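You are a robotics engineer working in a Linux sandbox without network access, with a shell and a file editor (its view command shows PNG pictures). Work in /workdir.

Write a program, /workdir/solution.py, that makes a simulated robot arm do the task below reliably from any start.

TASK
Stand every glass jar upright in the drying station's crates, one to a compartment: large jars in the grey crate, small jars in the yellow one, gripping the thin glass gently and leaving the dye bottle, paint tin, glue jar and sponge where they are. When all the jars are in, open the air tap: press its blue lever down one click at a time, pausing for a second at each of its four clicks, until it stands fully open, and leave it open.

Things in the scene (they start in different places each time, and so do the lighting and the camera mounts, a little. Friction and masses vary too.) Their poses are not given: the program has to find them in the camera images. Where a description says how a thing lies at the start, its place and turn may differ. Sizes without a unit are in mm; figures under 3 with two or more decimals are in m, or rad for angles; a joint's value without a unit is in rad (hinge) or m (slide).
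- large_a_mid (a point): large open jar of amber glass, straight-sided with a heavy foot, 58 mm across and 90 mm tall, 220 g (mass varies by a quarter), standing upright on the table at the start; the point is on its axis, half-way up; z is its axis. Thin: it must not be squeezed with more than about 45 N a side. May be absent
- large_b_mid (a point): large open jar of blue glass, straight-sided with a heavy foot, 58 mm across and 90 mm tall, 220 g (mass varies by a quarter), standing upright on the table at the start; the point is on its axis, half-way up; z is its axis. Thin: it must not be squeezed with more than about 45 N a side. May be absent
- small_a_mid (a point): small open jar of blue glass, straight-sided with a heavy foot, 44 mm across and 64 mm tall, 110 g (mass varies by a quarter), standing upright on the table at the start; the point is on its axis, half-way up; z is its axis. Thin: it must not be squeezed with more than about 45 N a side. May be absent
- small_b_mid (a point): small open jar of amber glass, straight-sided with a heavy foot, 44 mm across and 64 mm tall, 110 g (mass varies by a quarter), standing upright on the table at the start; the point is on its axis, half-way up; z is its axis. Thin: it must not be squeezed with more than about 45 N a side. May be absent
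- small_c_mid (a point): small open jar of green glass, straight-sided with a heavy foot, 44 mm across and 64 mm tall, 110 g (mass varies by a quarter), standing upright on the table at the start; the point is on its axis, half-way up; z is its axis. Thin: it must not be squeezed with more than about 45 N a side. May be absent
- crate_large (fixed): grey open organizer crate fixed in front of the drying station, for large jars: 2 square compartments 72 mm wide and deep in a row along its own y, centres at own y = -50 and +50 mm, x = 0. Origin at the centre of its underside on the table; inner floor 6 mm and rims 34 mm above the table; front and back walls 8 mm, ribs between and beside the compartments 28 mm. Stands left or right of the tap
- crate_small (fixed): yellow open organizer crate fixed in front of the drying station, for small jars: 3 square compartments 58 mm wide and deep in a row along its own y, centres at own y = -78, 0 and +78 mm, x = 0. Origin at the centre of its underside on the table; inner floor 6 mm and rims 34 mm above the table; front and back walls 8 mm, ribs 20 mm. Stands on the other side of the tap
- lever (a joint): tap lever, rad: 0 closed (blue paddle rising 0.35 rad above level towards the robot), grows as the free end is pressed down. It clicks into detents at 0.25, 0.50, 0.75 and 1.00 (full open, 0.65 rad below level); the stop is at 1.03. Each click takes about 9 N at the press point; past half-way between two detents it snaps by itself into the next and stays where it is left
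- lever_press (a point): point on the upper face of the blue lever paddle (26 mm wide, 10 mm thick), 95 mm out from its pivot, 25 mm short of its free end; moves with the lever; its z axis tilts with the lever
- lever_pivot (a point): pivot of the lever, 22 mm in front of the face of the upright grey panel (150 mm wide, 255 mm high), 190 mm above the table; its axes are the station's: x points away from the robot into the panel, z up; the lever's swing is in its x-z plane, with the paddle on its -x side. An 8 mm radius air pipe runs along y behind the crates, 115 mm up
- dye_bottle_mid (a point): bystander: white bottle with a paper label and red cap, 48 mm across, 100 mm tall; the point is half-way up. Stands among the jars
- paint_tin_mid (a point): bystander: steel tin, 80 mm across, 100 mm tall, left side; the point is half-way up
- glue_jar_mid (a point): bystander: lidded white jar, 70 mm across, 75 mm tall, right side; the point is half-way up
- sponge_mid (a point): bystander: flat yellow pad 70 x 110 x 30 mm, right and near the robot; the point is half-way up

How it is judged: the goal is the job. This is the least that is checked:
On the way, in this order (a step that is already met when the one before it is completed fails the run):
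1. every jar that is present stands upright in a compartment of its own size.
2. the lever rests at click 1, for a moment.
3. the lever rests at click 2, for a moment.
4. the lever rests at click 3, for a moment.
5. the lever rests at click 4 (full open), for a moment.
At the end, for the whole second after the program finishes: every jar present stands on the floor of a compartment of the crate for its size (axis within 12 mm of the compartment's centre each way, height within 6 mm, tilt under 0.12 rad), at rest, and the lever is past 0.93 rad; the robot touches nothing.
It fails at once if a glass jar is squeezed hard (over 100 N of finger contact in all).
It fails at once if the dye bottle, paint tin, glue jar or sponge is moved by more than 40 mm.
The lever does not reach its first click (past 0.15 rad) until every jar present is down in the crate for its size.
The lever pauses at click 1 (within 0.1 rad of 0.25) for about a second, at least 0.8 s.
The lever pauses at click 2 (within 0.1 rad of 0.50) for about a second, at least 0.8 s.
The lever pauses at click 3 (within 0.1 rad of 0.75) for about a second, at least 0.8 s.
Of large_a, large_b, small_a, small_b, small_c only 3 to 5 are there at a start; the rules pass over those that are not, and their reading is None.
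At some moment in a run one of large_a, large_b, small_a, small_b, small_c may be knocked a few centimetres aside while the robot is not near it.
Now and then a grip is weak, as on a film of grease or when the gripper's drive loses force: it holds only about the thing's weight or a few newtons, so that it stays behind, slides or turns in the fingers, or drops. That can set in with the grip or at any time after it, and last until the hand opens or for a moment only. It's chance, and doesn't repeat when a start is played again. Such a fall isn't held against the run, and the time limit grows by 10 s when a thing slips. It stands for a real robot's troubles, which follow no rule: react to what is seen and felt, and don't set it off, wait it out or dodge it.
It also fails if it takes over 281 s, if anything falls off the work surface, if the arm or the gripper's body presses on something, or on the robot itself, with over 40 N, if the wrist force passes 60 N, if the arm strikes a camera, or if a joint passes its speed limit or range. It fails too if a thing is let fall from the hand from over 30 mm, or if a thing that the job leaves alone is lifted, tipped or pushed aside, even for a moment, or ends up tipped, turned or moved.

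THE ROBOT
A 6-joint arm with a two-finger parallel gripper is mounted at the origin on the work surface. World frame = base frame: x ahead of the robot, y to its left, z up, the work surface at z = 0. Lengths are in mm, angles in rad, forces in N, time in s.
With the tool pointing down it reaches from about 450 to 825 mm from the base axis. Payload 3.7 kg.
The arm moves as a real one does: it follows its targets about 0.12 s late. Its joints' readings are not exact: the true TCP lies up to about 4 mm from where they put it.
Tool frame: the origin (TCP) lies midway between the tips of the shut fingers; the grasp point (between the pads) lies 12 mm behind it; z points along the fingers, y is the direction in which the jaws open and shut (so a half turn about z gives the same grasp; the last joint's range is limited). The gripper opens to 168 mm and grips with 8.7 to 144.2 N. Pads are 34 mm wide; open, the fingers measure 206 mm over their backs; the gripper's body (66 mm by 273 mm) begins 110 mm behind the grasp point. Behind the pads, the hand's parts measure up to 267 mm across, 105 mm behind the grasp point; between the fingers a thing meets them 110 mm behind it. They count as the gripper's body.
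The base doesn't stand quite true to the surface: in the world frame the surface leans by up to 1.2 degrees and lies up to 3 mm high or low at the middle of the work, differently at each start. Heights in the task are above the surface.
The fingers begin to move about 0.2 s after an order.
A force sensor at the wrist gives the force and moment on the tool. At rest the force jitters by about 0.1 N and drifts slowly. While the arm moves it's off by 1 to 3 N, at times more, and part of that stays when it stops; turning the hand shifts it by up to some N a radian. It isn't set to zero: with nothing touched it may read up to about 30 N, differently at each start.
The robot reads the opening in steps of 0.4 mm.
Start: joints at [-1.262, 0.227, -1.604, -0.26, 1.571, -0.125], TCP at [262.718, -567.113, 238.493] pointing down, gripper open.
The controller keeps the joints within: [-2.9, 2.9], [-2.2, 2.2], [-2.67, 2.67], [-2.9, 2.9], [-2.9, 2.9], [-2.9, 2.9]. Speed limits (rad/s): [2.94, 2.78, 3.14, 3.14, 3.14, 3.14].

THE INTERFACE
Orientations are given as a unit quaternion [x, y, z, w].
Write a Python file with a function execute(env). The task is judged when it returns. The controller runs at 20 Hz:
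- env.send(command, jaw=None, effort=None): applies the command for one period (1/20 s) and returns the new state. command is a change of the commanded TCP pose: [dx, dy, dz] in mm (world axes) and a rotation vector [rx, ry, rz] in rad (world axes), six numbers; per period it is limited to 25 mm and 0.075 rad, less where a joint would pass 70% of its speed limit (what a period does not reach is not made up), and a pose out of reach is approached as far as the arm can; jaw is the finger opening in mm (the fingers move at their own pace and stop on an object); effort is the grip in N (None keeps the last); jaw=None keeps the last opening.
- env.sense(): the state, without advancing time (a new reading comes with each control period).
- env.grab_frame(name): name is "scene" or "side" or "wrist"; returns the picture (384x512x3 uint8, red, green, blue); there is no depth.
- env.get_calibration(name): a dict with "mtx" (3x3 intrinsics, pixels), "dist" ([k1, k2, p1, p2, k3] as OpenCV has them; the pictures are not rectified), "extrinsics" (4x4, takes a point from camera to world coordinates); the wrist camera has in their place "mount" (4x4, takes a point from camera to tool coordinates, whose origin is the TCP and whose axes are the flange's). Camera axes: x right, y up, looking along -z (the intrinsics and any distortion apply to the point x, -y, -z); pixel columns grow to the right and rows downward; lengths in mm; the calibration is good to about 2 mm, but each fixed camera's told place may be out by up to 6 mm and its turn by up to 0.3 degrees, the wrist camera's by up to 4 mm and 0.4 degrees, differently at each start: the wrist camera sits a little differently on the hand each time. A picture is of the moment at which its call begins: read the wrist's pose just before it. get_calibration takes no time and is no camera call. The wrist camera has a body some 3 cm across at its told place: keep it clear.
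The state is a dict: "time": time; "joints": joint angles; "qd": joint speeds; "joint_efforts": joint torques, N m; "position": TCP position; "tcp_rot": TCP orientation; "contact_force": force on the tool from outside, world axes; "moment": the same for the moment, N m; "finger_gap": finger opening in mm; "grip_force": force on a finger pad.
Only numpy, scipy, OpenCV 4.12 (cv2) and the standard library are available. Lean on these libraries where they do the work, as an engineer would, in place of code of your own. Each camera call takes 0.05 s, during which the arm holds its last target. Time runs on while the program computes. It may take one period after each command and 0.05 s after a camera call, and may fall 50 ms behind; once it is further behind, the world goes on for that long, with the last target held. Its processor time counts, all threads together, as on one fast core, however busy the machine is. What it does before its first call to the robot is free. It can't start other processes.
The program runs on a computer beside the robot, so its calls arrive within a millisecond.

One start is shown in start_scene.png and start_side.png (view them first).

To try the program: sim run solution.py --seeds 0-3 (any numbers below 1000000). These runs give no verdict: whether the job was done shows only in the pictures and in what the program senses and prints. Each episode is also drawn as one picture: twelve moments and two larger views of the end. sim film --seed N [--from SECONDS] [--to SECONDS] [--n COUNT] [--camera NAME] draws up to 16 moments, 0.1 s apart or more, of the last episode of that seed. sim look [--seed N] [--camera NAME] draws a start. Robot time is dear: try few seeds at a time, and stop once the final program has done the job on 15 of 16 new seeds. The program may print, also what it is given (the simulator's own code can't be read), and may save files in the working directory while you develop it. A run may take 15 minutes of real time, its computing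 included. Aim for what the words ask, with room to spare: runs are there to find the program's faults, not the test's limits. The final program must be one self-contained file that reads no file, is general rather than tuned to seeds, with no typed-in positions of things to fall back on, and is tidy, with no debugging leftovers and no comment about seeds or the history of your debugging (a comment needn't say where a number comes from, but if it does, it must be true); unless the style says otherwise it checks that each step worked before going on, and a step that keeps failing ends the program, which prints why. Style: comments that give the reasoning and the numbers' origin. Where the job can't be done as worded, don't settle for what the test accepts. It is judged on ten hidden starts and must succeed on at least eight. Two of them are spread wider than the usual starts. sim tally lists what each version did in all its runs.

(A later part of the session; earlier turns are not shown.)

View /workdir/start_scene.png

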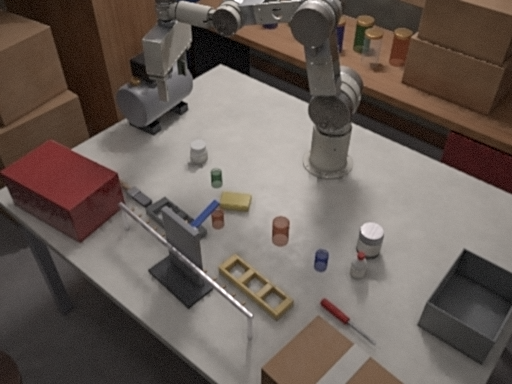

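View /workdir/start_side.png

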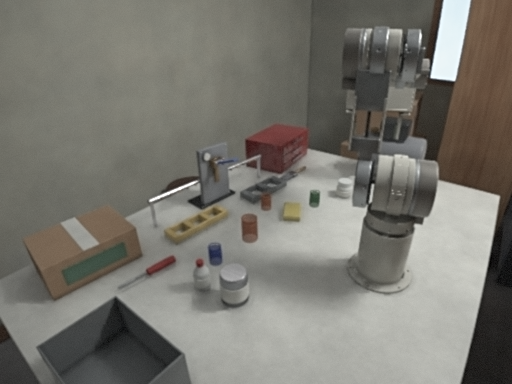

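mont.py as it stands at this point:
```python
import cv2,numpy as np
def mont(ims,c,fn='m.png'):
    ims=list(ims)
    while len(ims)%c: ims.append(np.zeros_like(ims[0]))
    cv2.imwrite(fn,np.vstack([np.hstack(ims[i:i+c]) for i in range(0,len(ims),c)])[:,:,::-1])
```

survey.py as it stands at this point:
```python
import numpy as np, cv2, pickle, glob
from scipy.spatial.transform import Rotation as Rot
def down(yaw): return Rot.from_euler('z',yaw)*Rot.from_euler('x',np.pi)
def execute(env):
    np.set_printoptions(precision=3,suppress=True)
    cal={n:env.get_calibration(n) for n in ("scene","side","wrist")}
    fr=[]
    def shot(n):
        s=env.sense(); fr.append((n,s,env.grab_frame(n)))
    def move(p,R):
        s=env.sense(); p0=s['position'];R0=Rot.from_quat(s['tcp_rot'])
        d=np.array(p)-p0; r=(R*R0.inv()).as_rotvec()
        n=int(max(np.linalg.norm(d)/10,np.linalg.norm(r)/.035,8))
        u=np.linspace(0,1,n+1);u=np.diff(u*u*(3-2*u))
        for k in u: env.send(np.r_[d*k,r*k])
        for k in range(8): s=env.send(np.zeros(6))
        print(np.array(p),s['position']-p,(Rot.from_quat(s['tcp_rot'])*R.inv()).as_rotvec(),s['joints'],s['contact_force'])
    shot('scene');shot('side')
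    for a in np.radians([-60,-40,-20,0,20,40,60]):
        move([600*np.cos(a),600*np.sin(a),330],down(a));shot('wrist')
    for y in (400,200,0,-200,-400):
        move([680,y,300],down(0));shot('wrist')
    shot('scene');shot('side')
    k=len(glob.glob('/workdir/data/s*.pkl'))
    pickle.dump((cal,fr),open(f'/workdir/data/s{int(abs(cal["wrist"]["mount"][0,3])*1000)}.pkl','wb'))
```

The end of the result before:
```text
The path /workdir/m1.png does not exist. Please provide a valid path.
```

```bash
cd /workdir; cat > lib.py <<'E'
import numpy as np, cv2, pickle
from scipy.spatial.transform import Rotation as Rot
np.set_printoptions(precision=3,suppress=True,linewidth=160)
def camT(cal,n,s):
    if n!='wrist': return cal[n]['extrinsics']
    T=np.eye(4);T[:3,:3]=Rot.from_quat(s['tcp_rot']).as_matrix();T[:3,3]=s['position']
    return T@cal[n]['mount']
def proj(c,T,P):
    q=(P-T[:3,3])@T[:3,:3]; x=q[...,0]/-q[...,2]; y=q[...,1]/q[...,2]
    f=1+c['dist'][0]*(x*x+y*y);K=c['mtx']
    return np.stack([K[0,0]*x*f+K[0,2],K[1,1]*y*f+K[1,2]],-1)
def ortho(c,T,im,z,x0=250,x1=950,y0=-650,y1=650,r=1.0):
    X,Y=np.meshgrid(np.arange(x1,x0,-r),np.arange(y1,y0,-r),indexing='ij')
    uv=proj(c,T,np.stack([X,Y,np.full(X.shape,z)],-1)).astype(np.float32)
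    return cv2.remap(im,uv[...,0],uv[...,1],cv2.INTER_CUBIC)
E
python3 -c "
from lib import *
from mont import *
cal,fr=pickle.load(open('data/s95754.pkl','rb'))
o=[]
for i in (5,0):
    n,s,im=fr[i]; a=ortho(cal[n],camT(cal,n,s),im,34 if i else 0)
    for x in range(300,950,100): cv2.line(a,(0,950-x),(1300,950-x),(255,255,255),1); cv2.putText(a,str(x),(0,950-x),0,.5,(0,255,0))
    for y in range(-600,650,100): cv2.line(a,(650-y,0),(650-y,700),(255,255,255),1); cv2.putText(a,str(y),(650-y,15),0,.5,(0,255,0))
    o.append(a)
mont(o,1)
mont([cv2.resize(fr[5][2],None,fx=3,fy=3,interpolation=cv2.INTER_CUBIC)],1,'m1.png')
"
```

View /workdir/m.png

View /workdir/m1.png

View /workdir/pics/film_3_1.png

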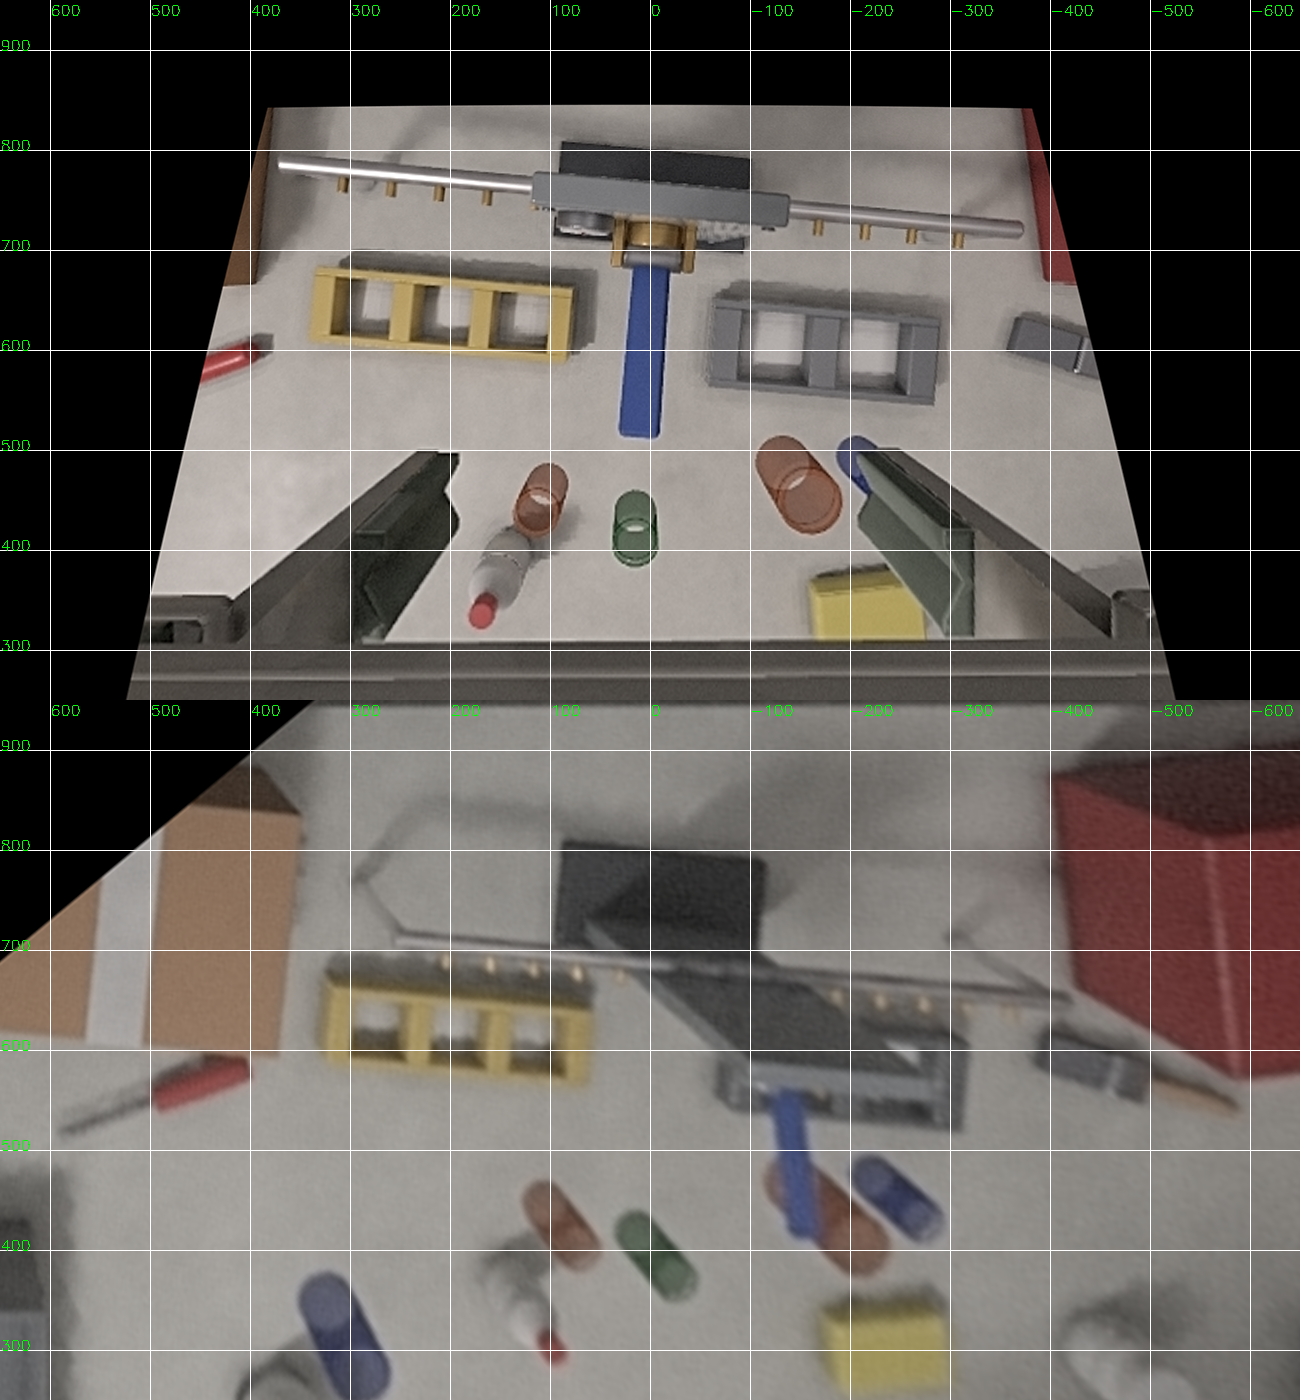

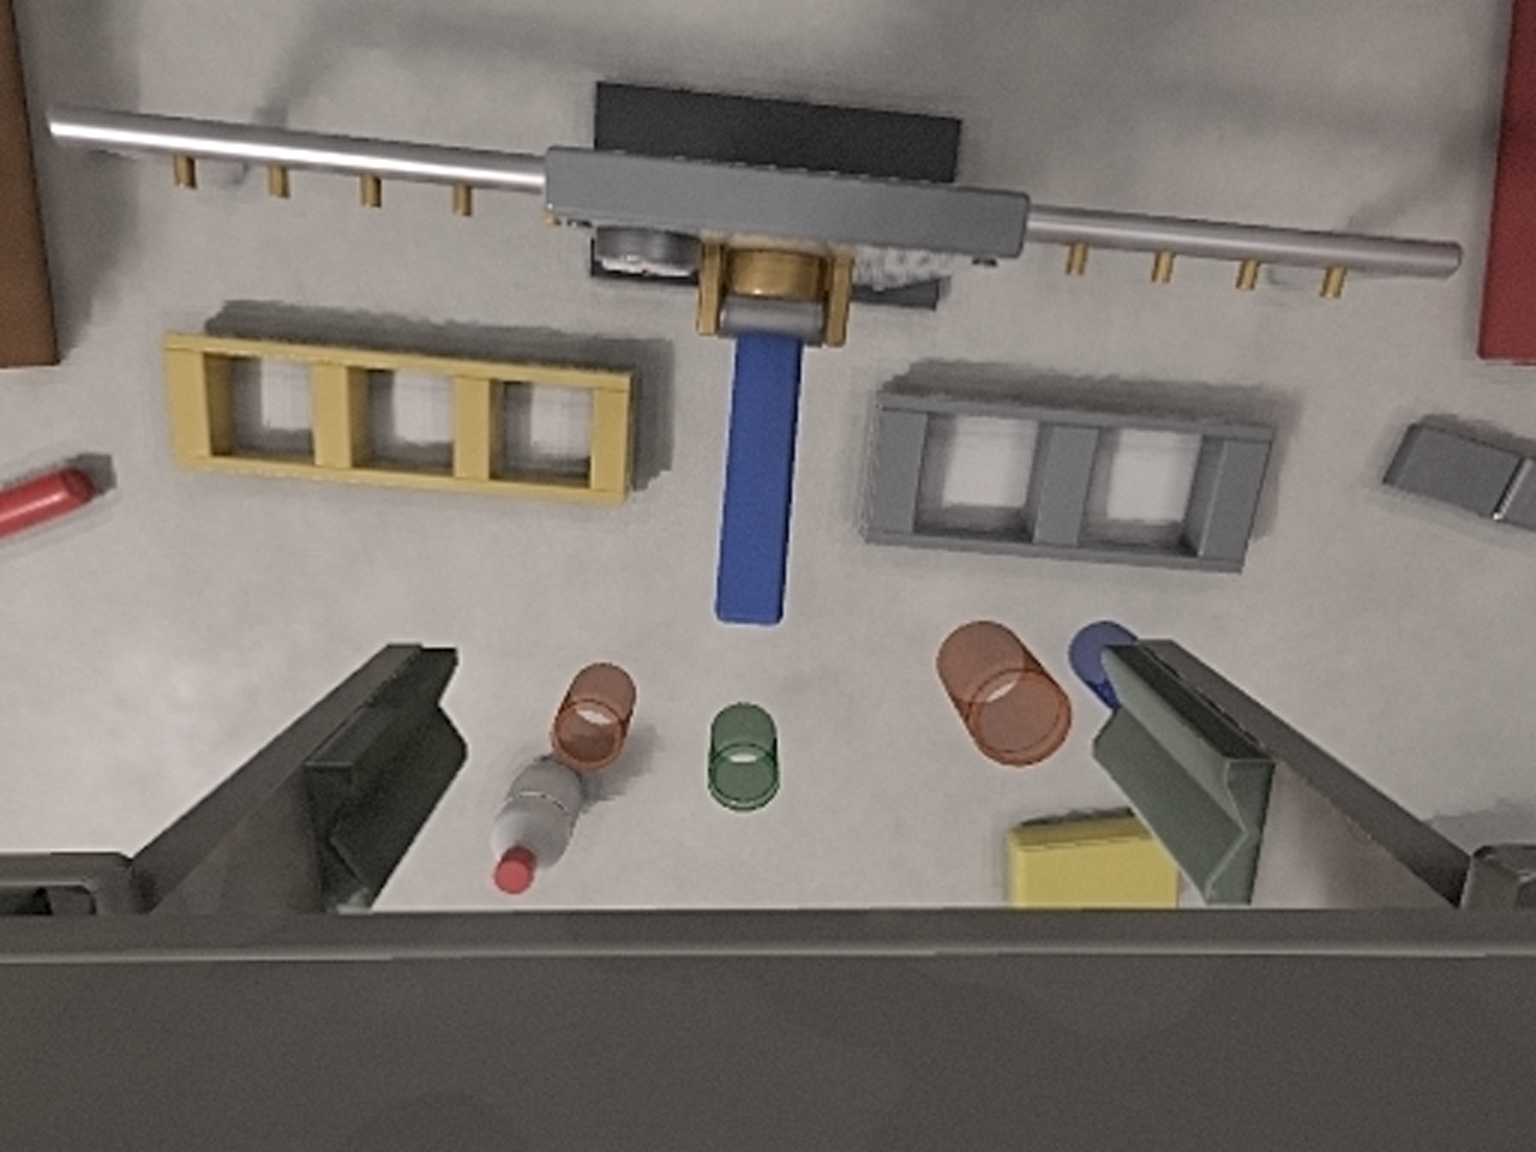

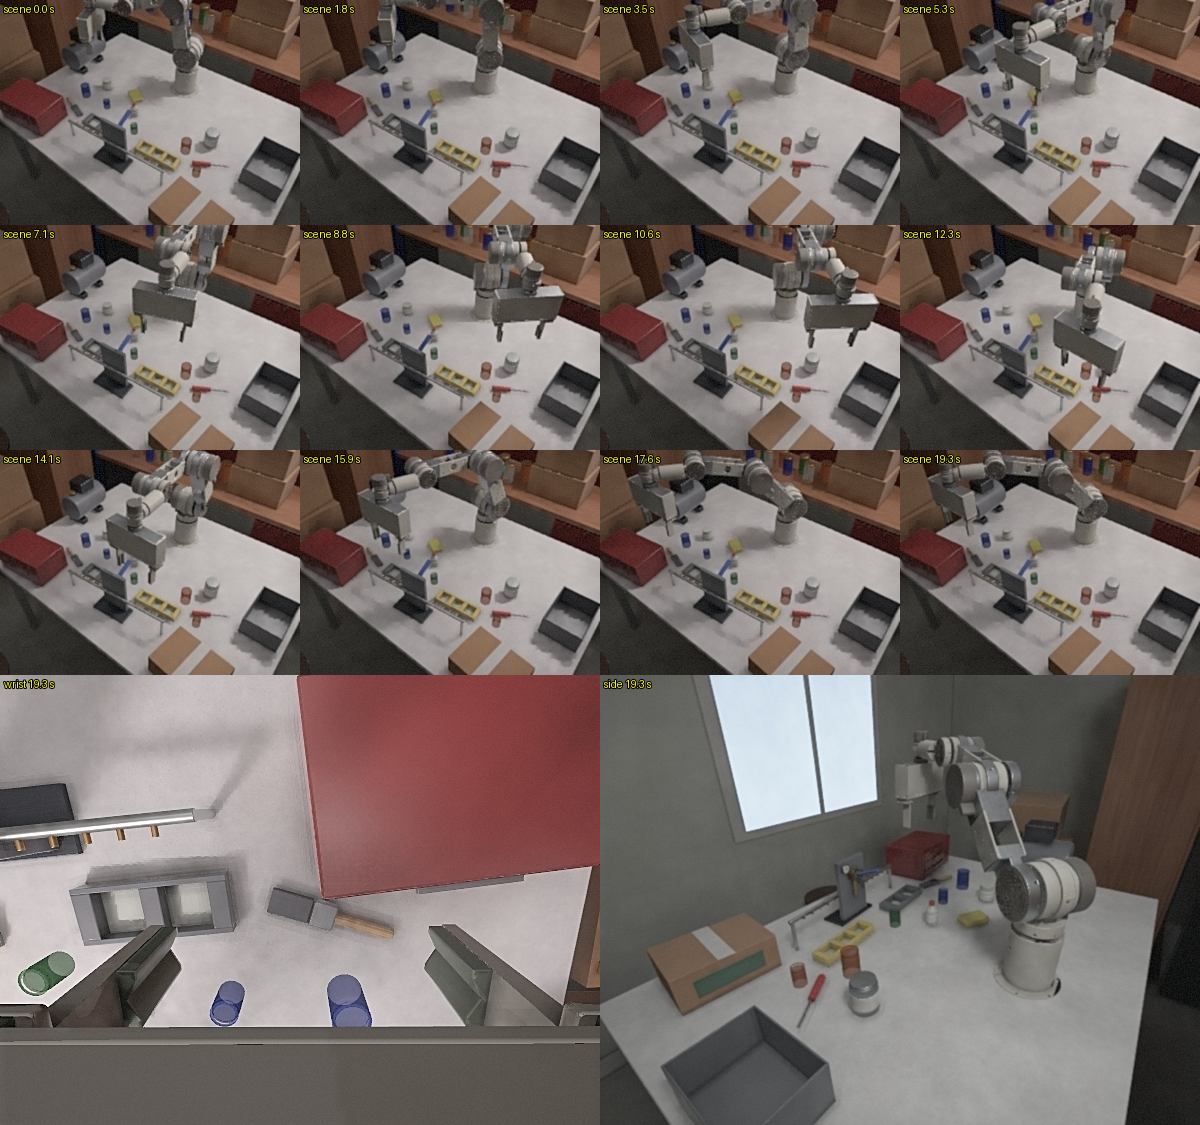

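```bash
cd /workdir; mv data/s95754.pkl data/old0.pkl; python3 - <<'E'
s=open('survey.py').read()
a=s.index("    for a in np.radians"); b=s.index("    k=len")
s=s[:a]+'''    for a in np.radians([-50,-25,0,25,50]):
        move([540*np.cos(a),540*np.sin(a),300],down(a));shot('wrist')
    for p,y in (([600,200,290],110),([600,230,160],110),([600,200,290],0),([600,0,290],0),([600,-200,290],0),([600,-200,290],-110),([600,-230,160],-110)):
        move(p,down(np.radians(y)));shot('wrist')
    pickle.dump((cal,fr),open(f'/workdir/data/s{int(fr[0][2].sum())%10000}.pkl','wb'))
'''
s=s.replace("        print(np","        if 0: print(np")
open('survey.py','w').write(s)
E
sim run survey.py --seeds 1,2,6,8 ; ls data
python3 -c "
import pickle,glob
from mont import *
for i,f in enumerate(sorted(glob.glob('data/s*.pkl'))):
    cal,fr=pickle.load(open(f,'rb')); mont([x[2] for x in fr if x[0]=='wrist'],3,f'm{i}.png')"
```

View /workdir/m0.png

View /workdir/m1.png

```text
seed 1: ran (22.6 s)
  peaks (forces smoothed over 0.04 s; joint_speed as a share of its limit): {'wrist_N': 3.64, 'joint_speed': 0.46}
seed 2: ran (22.6 s)
  peaks (forces smoothed over 0.04 s; joint_speed as a share of its limit): {'wrist_N': 3.64, 'joint_speed': 0.46}
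seed 6: ran (22.6 s)
  peaks (forces smoothed over 0.04 s; joint_speed as a share of its limit): {'wrist_N': 3.61, 'joint_speed': 0.46}
seed 8: ran (22.6 s)
  peaks (forces smoothed over 0.04 s; joint_speed as a share of its limit): {'wrist_N': 3.63, 'joint_speed': 0.46}
seed 1 drawn, picture: /workdir/pics/film_7_1.png
seed 2 drawn, picture: /workdir/pics/film_7_2.png
seed 6 drawn, picture: /workdir/pics/film_7_6.png
seed 8 drawn, picture: /workdir/pics/film_7_8.png
4 run
old0.pkl
s2050.pkl
s3907.pkl
s5870.pkl
s8616.pkl
```

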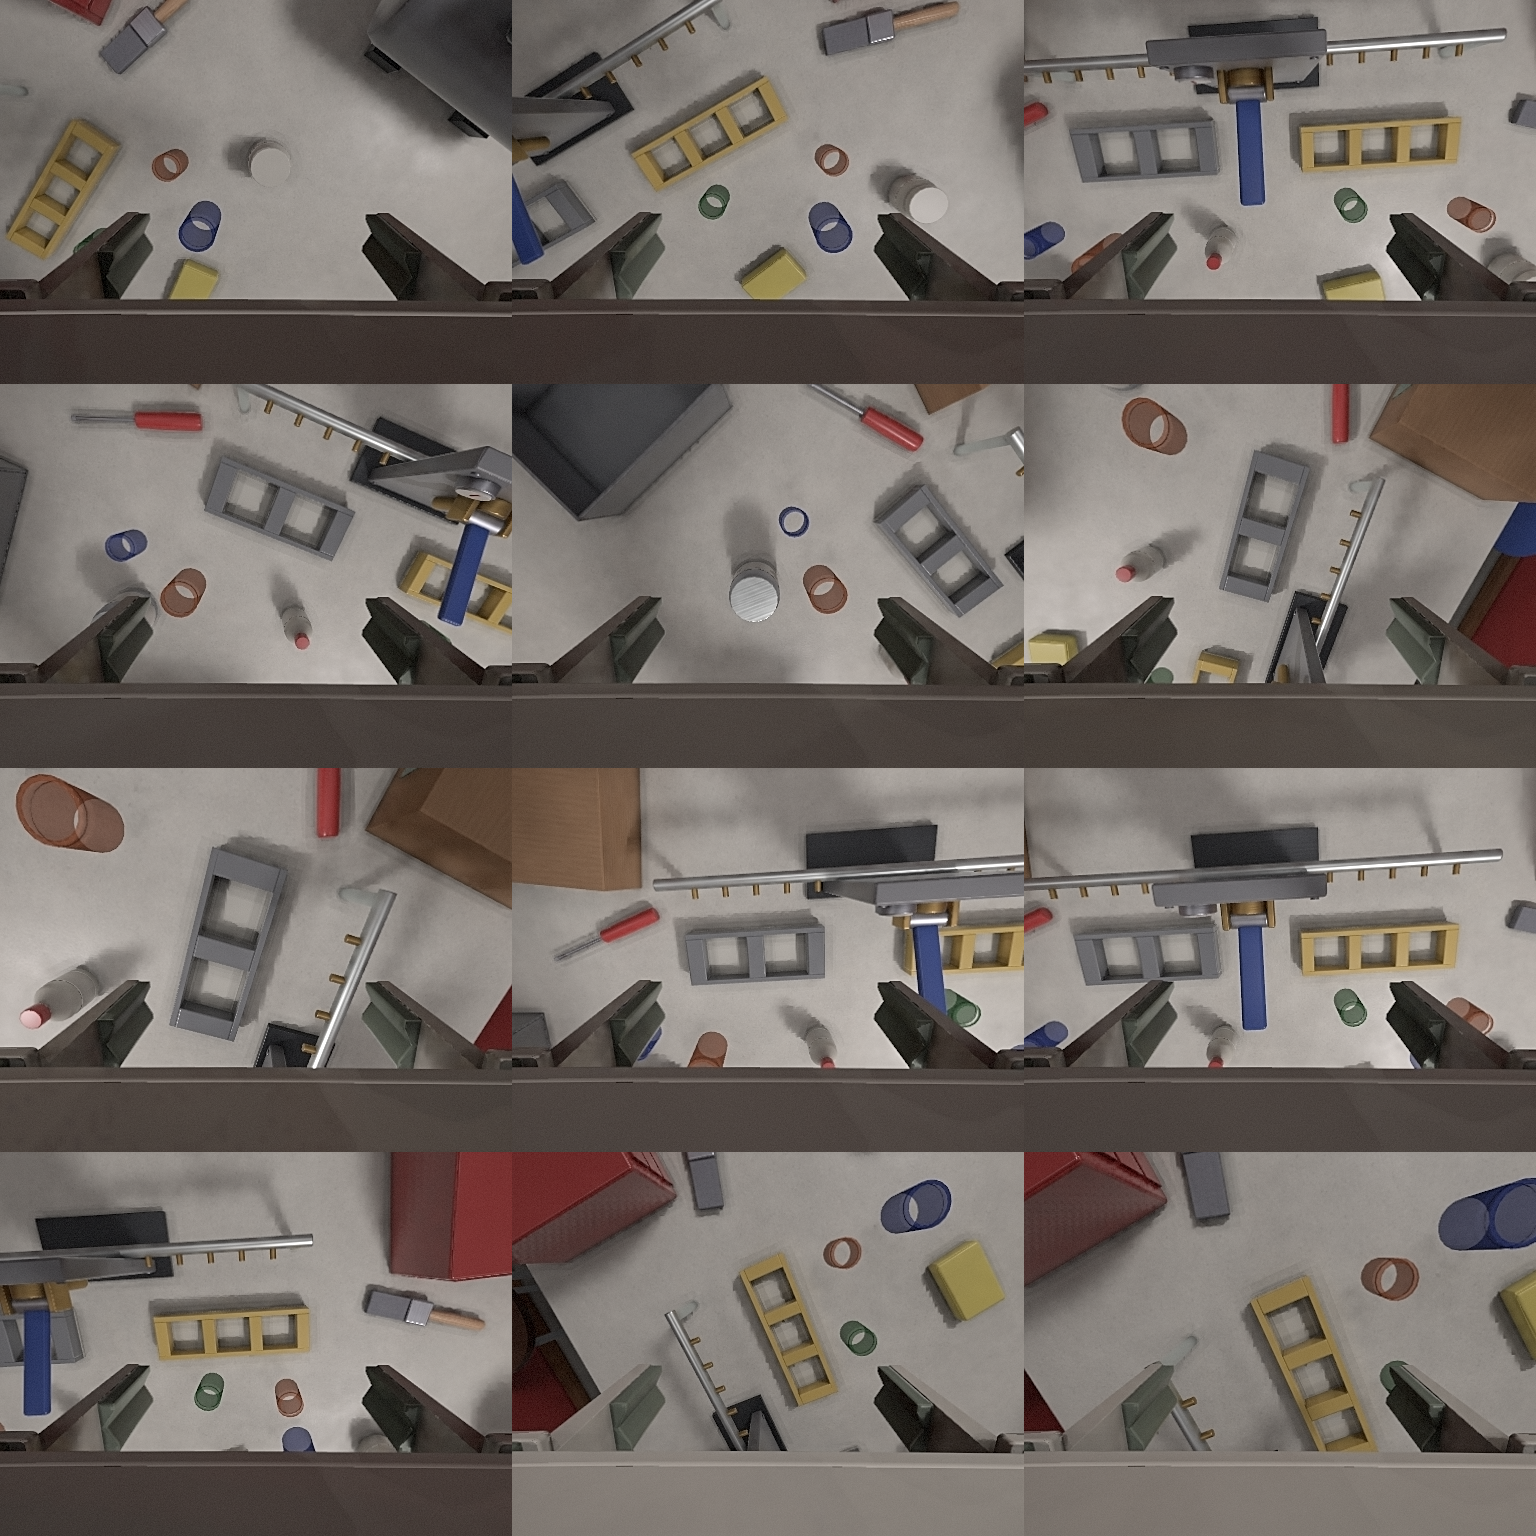

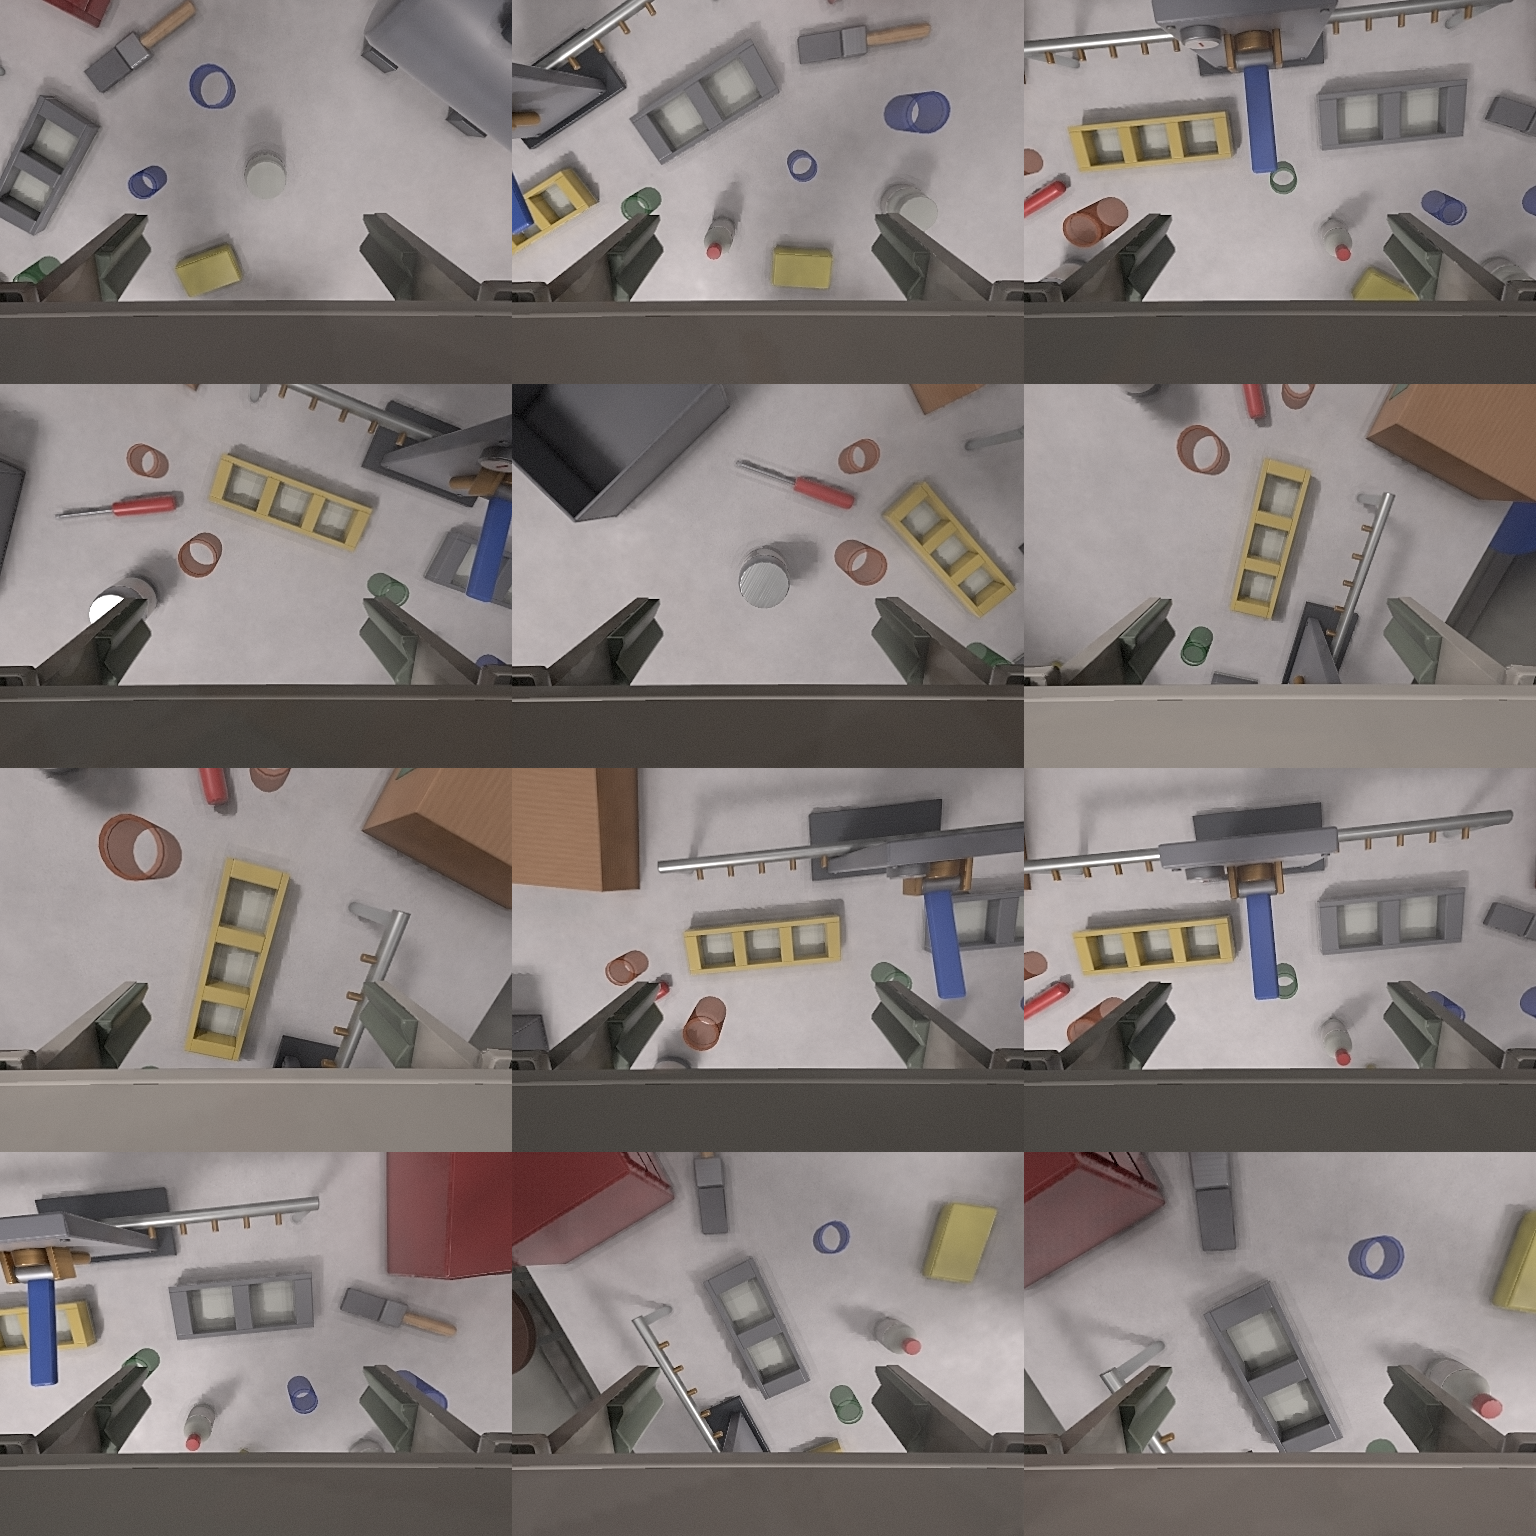

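```bash
cd /workdir; cat > t1.py <<'E'
from lib import *
from mont import *
import glob,itertools
from scipy.optimize import least_squares
D=[pickle.load(open(f,'rb')) for f in sorted(glob.glob('data/*.pkl'))]
for cal,fr in D: print(cal['scene']['extrinsics'][:3,3],cal['scene']['mtx'][0],cal['wrist']['mount'][:3,3],cal['wrist']['mtx'][0],cal['wrist']['dist'][0])
Q=np.array([s['joints'] for cal,fr in D for n,s,i in fr]);P=np.array([s['position'] for cal,fr in D for n,s,i in fr])
def f(p):
    h,a,b,d,e,o=p
    r=a*np.sin(Q[:,1])+b*np.sin(Q[:,1]-Q[:,2])+e
    z=h+a*np.cos(Q[:,1])+b*np.cos(Q[:,1]-Q[:,2])
    return np.r_[r*np.cos(Q[:,0])-d*np.sin(Q[:,0])-P[:,0],r*np.sin(Q[:,0])+d*np.cos(Q[:,0])-P[:,1],z-P[:,2]]
r=least_squares(f,[0,400,400,80,100,0]);print(r.x,np.abs(r.fun).max())
cal,fr=D[1]
im=cv2.resize(fr[4][2],None,fx=3,fy=3,interpolation=cv2.INTER_CUBIC)
for sg in(1,-1):
  B=np.array(list(itertools.product((-17,17),(84*sg,103*sg),(0,-122))),float)
  uv=proj(cal['wrist'],cal['wrist']['mount'],B)*3+1
  cv2.polylines(im,[cv2.convexHull(uv.astype(np.int32))],True,(0,255,0))
mont([im],1)
o=[]
for cal,fr in D[1:]:
    im=fr[5][2]; L=np.log(cv2.GaussianBlur(im,(0,0),.7).astype(np.float32)+4)
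    a=L[...,0]-L[...,1];b=L[...,2]-L[...,1];a-=np.median(a[:296]);b-=np.median(b[:296])
    H=np.zeros((384,512,3),np.uint8)
    for k in (2,3,4,5,6):
        im=fr[k][2]; L=np.log(cv2.GaussianBlur(im,(0,0),.7).astype(np.float32)+4)[:296]
        a=L[...,0]-L[...,1];b=L[...,2]-L[...,1];a-=np.median(a);b-=np.median(b)
        H[np.clip(192-b*160,0,383).astype(int),np.clip(192+a*160,0,511).astype(int)]=im[:296]
    for t in np.arange(-1,1.6,.5): cv2.line(H,(int(192+t*160),0),(int(192+t*160),383),(70,70,70));cv2.line(H,(0,int(192+t*160)),(511,int(192+t*160)),(70,70,70))
    o.append(cv2.resize(H,None,fx=1.5,fy=1.5,interpolation=0))
mont(o,2,'m1.png')
E
python3 t1.py
```

View /workdir/m.png

View /workdir/m1.png

```text
[1376.519  780.584 1336.508] [511.356   0.    263.411] [  95.755   -4.849 -220.691] [298.084   0.    252.51 ] 0.01852840189473524
[1418.266  796.767 1278.216] [511.356   0.    263.411] [  95.755   -4.837 -220.693] [298.084   0.    252.51 ] 0.01852840189473524
[1400.019  775.404 1270.969] [511.356   0.    263.411] [  95.755   -4.846 -220.692] [298.084   0.    252.51 ] 0.01852840189473524
[1396.445  785.046 1310.055] [511.356   0.    263.411] [  95.754   -4.846 -220.691] [298.084   0.    252.51 ] 0.01852840189473524
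[1390.712  783.28  1324.755] [511.356   0.    263.411] [  95.756   -4.837 -220.694] [298.084   0.    252.51 ] 0.01852840189473524
[ -3.968 334.812 325.558  78.037 230.395   0.   ] 0.8143232220877792
```

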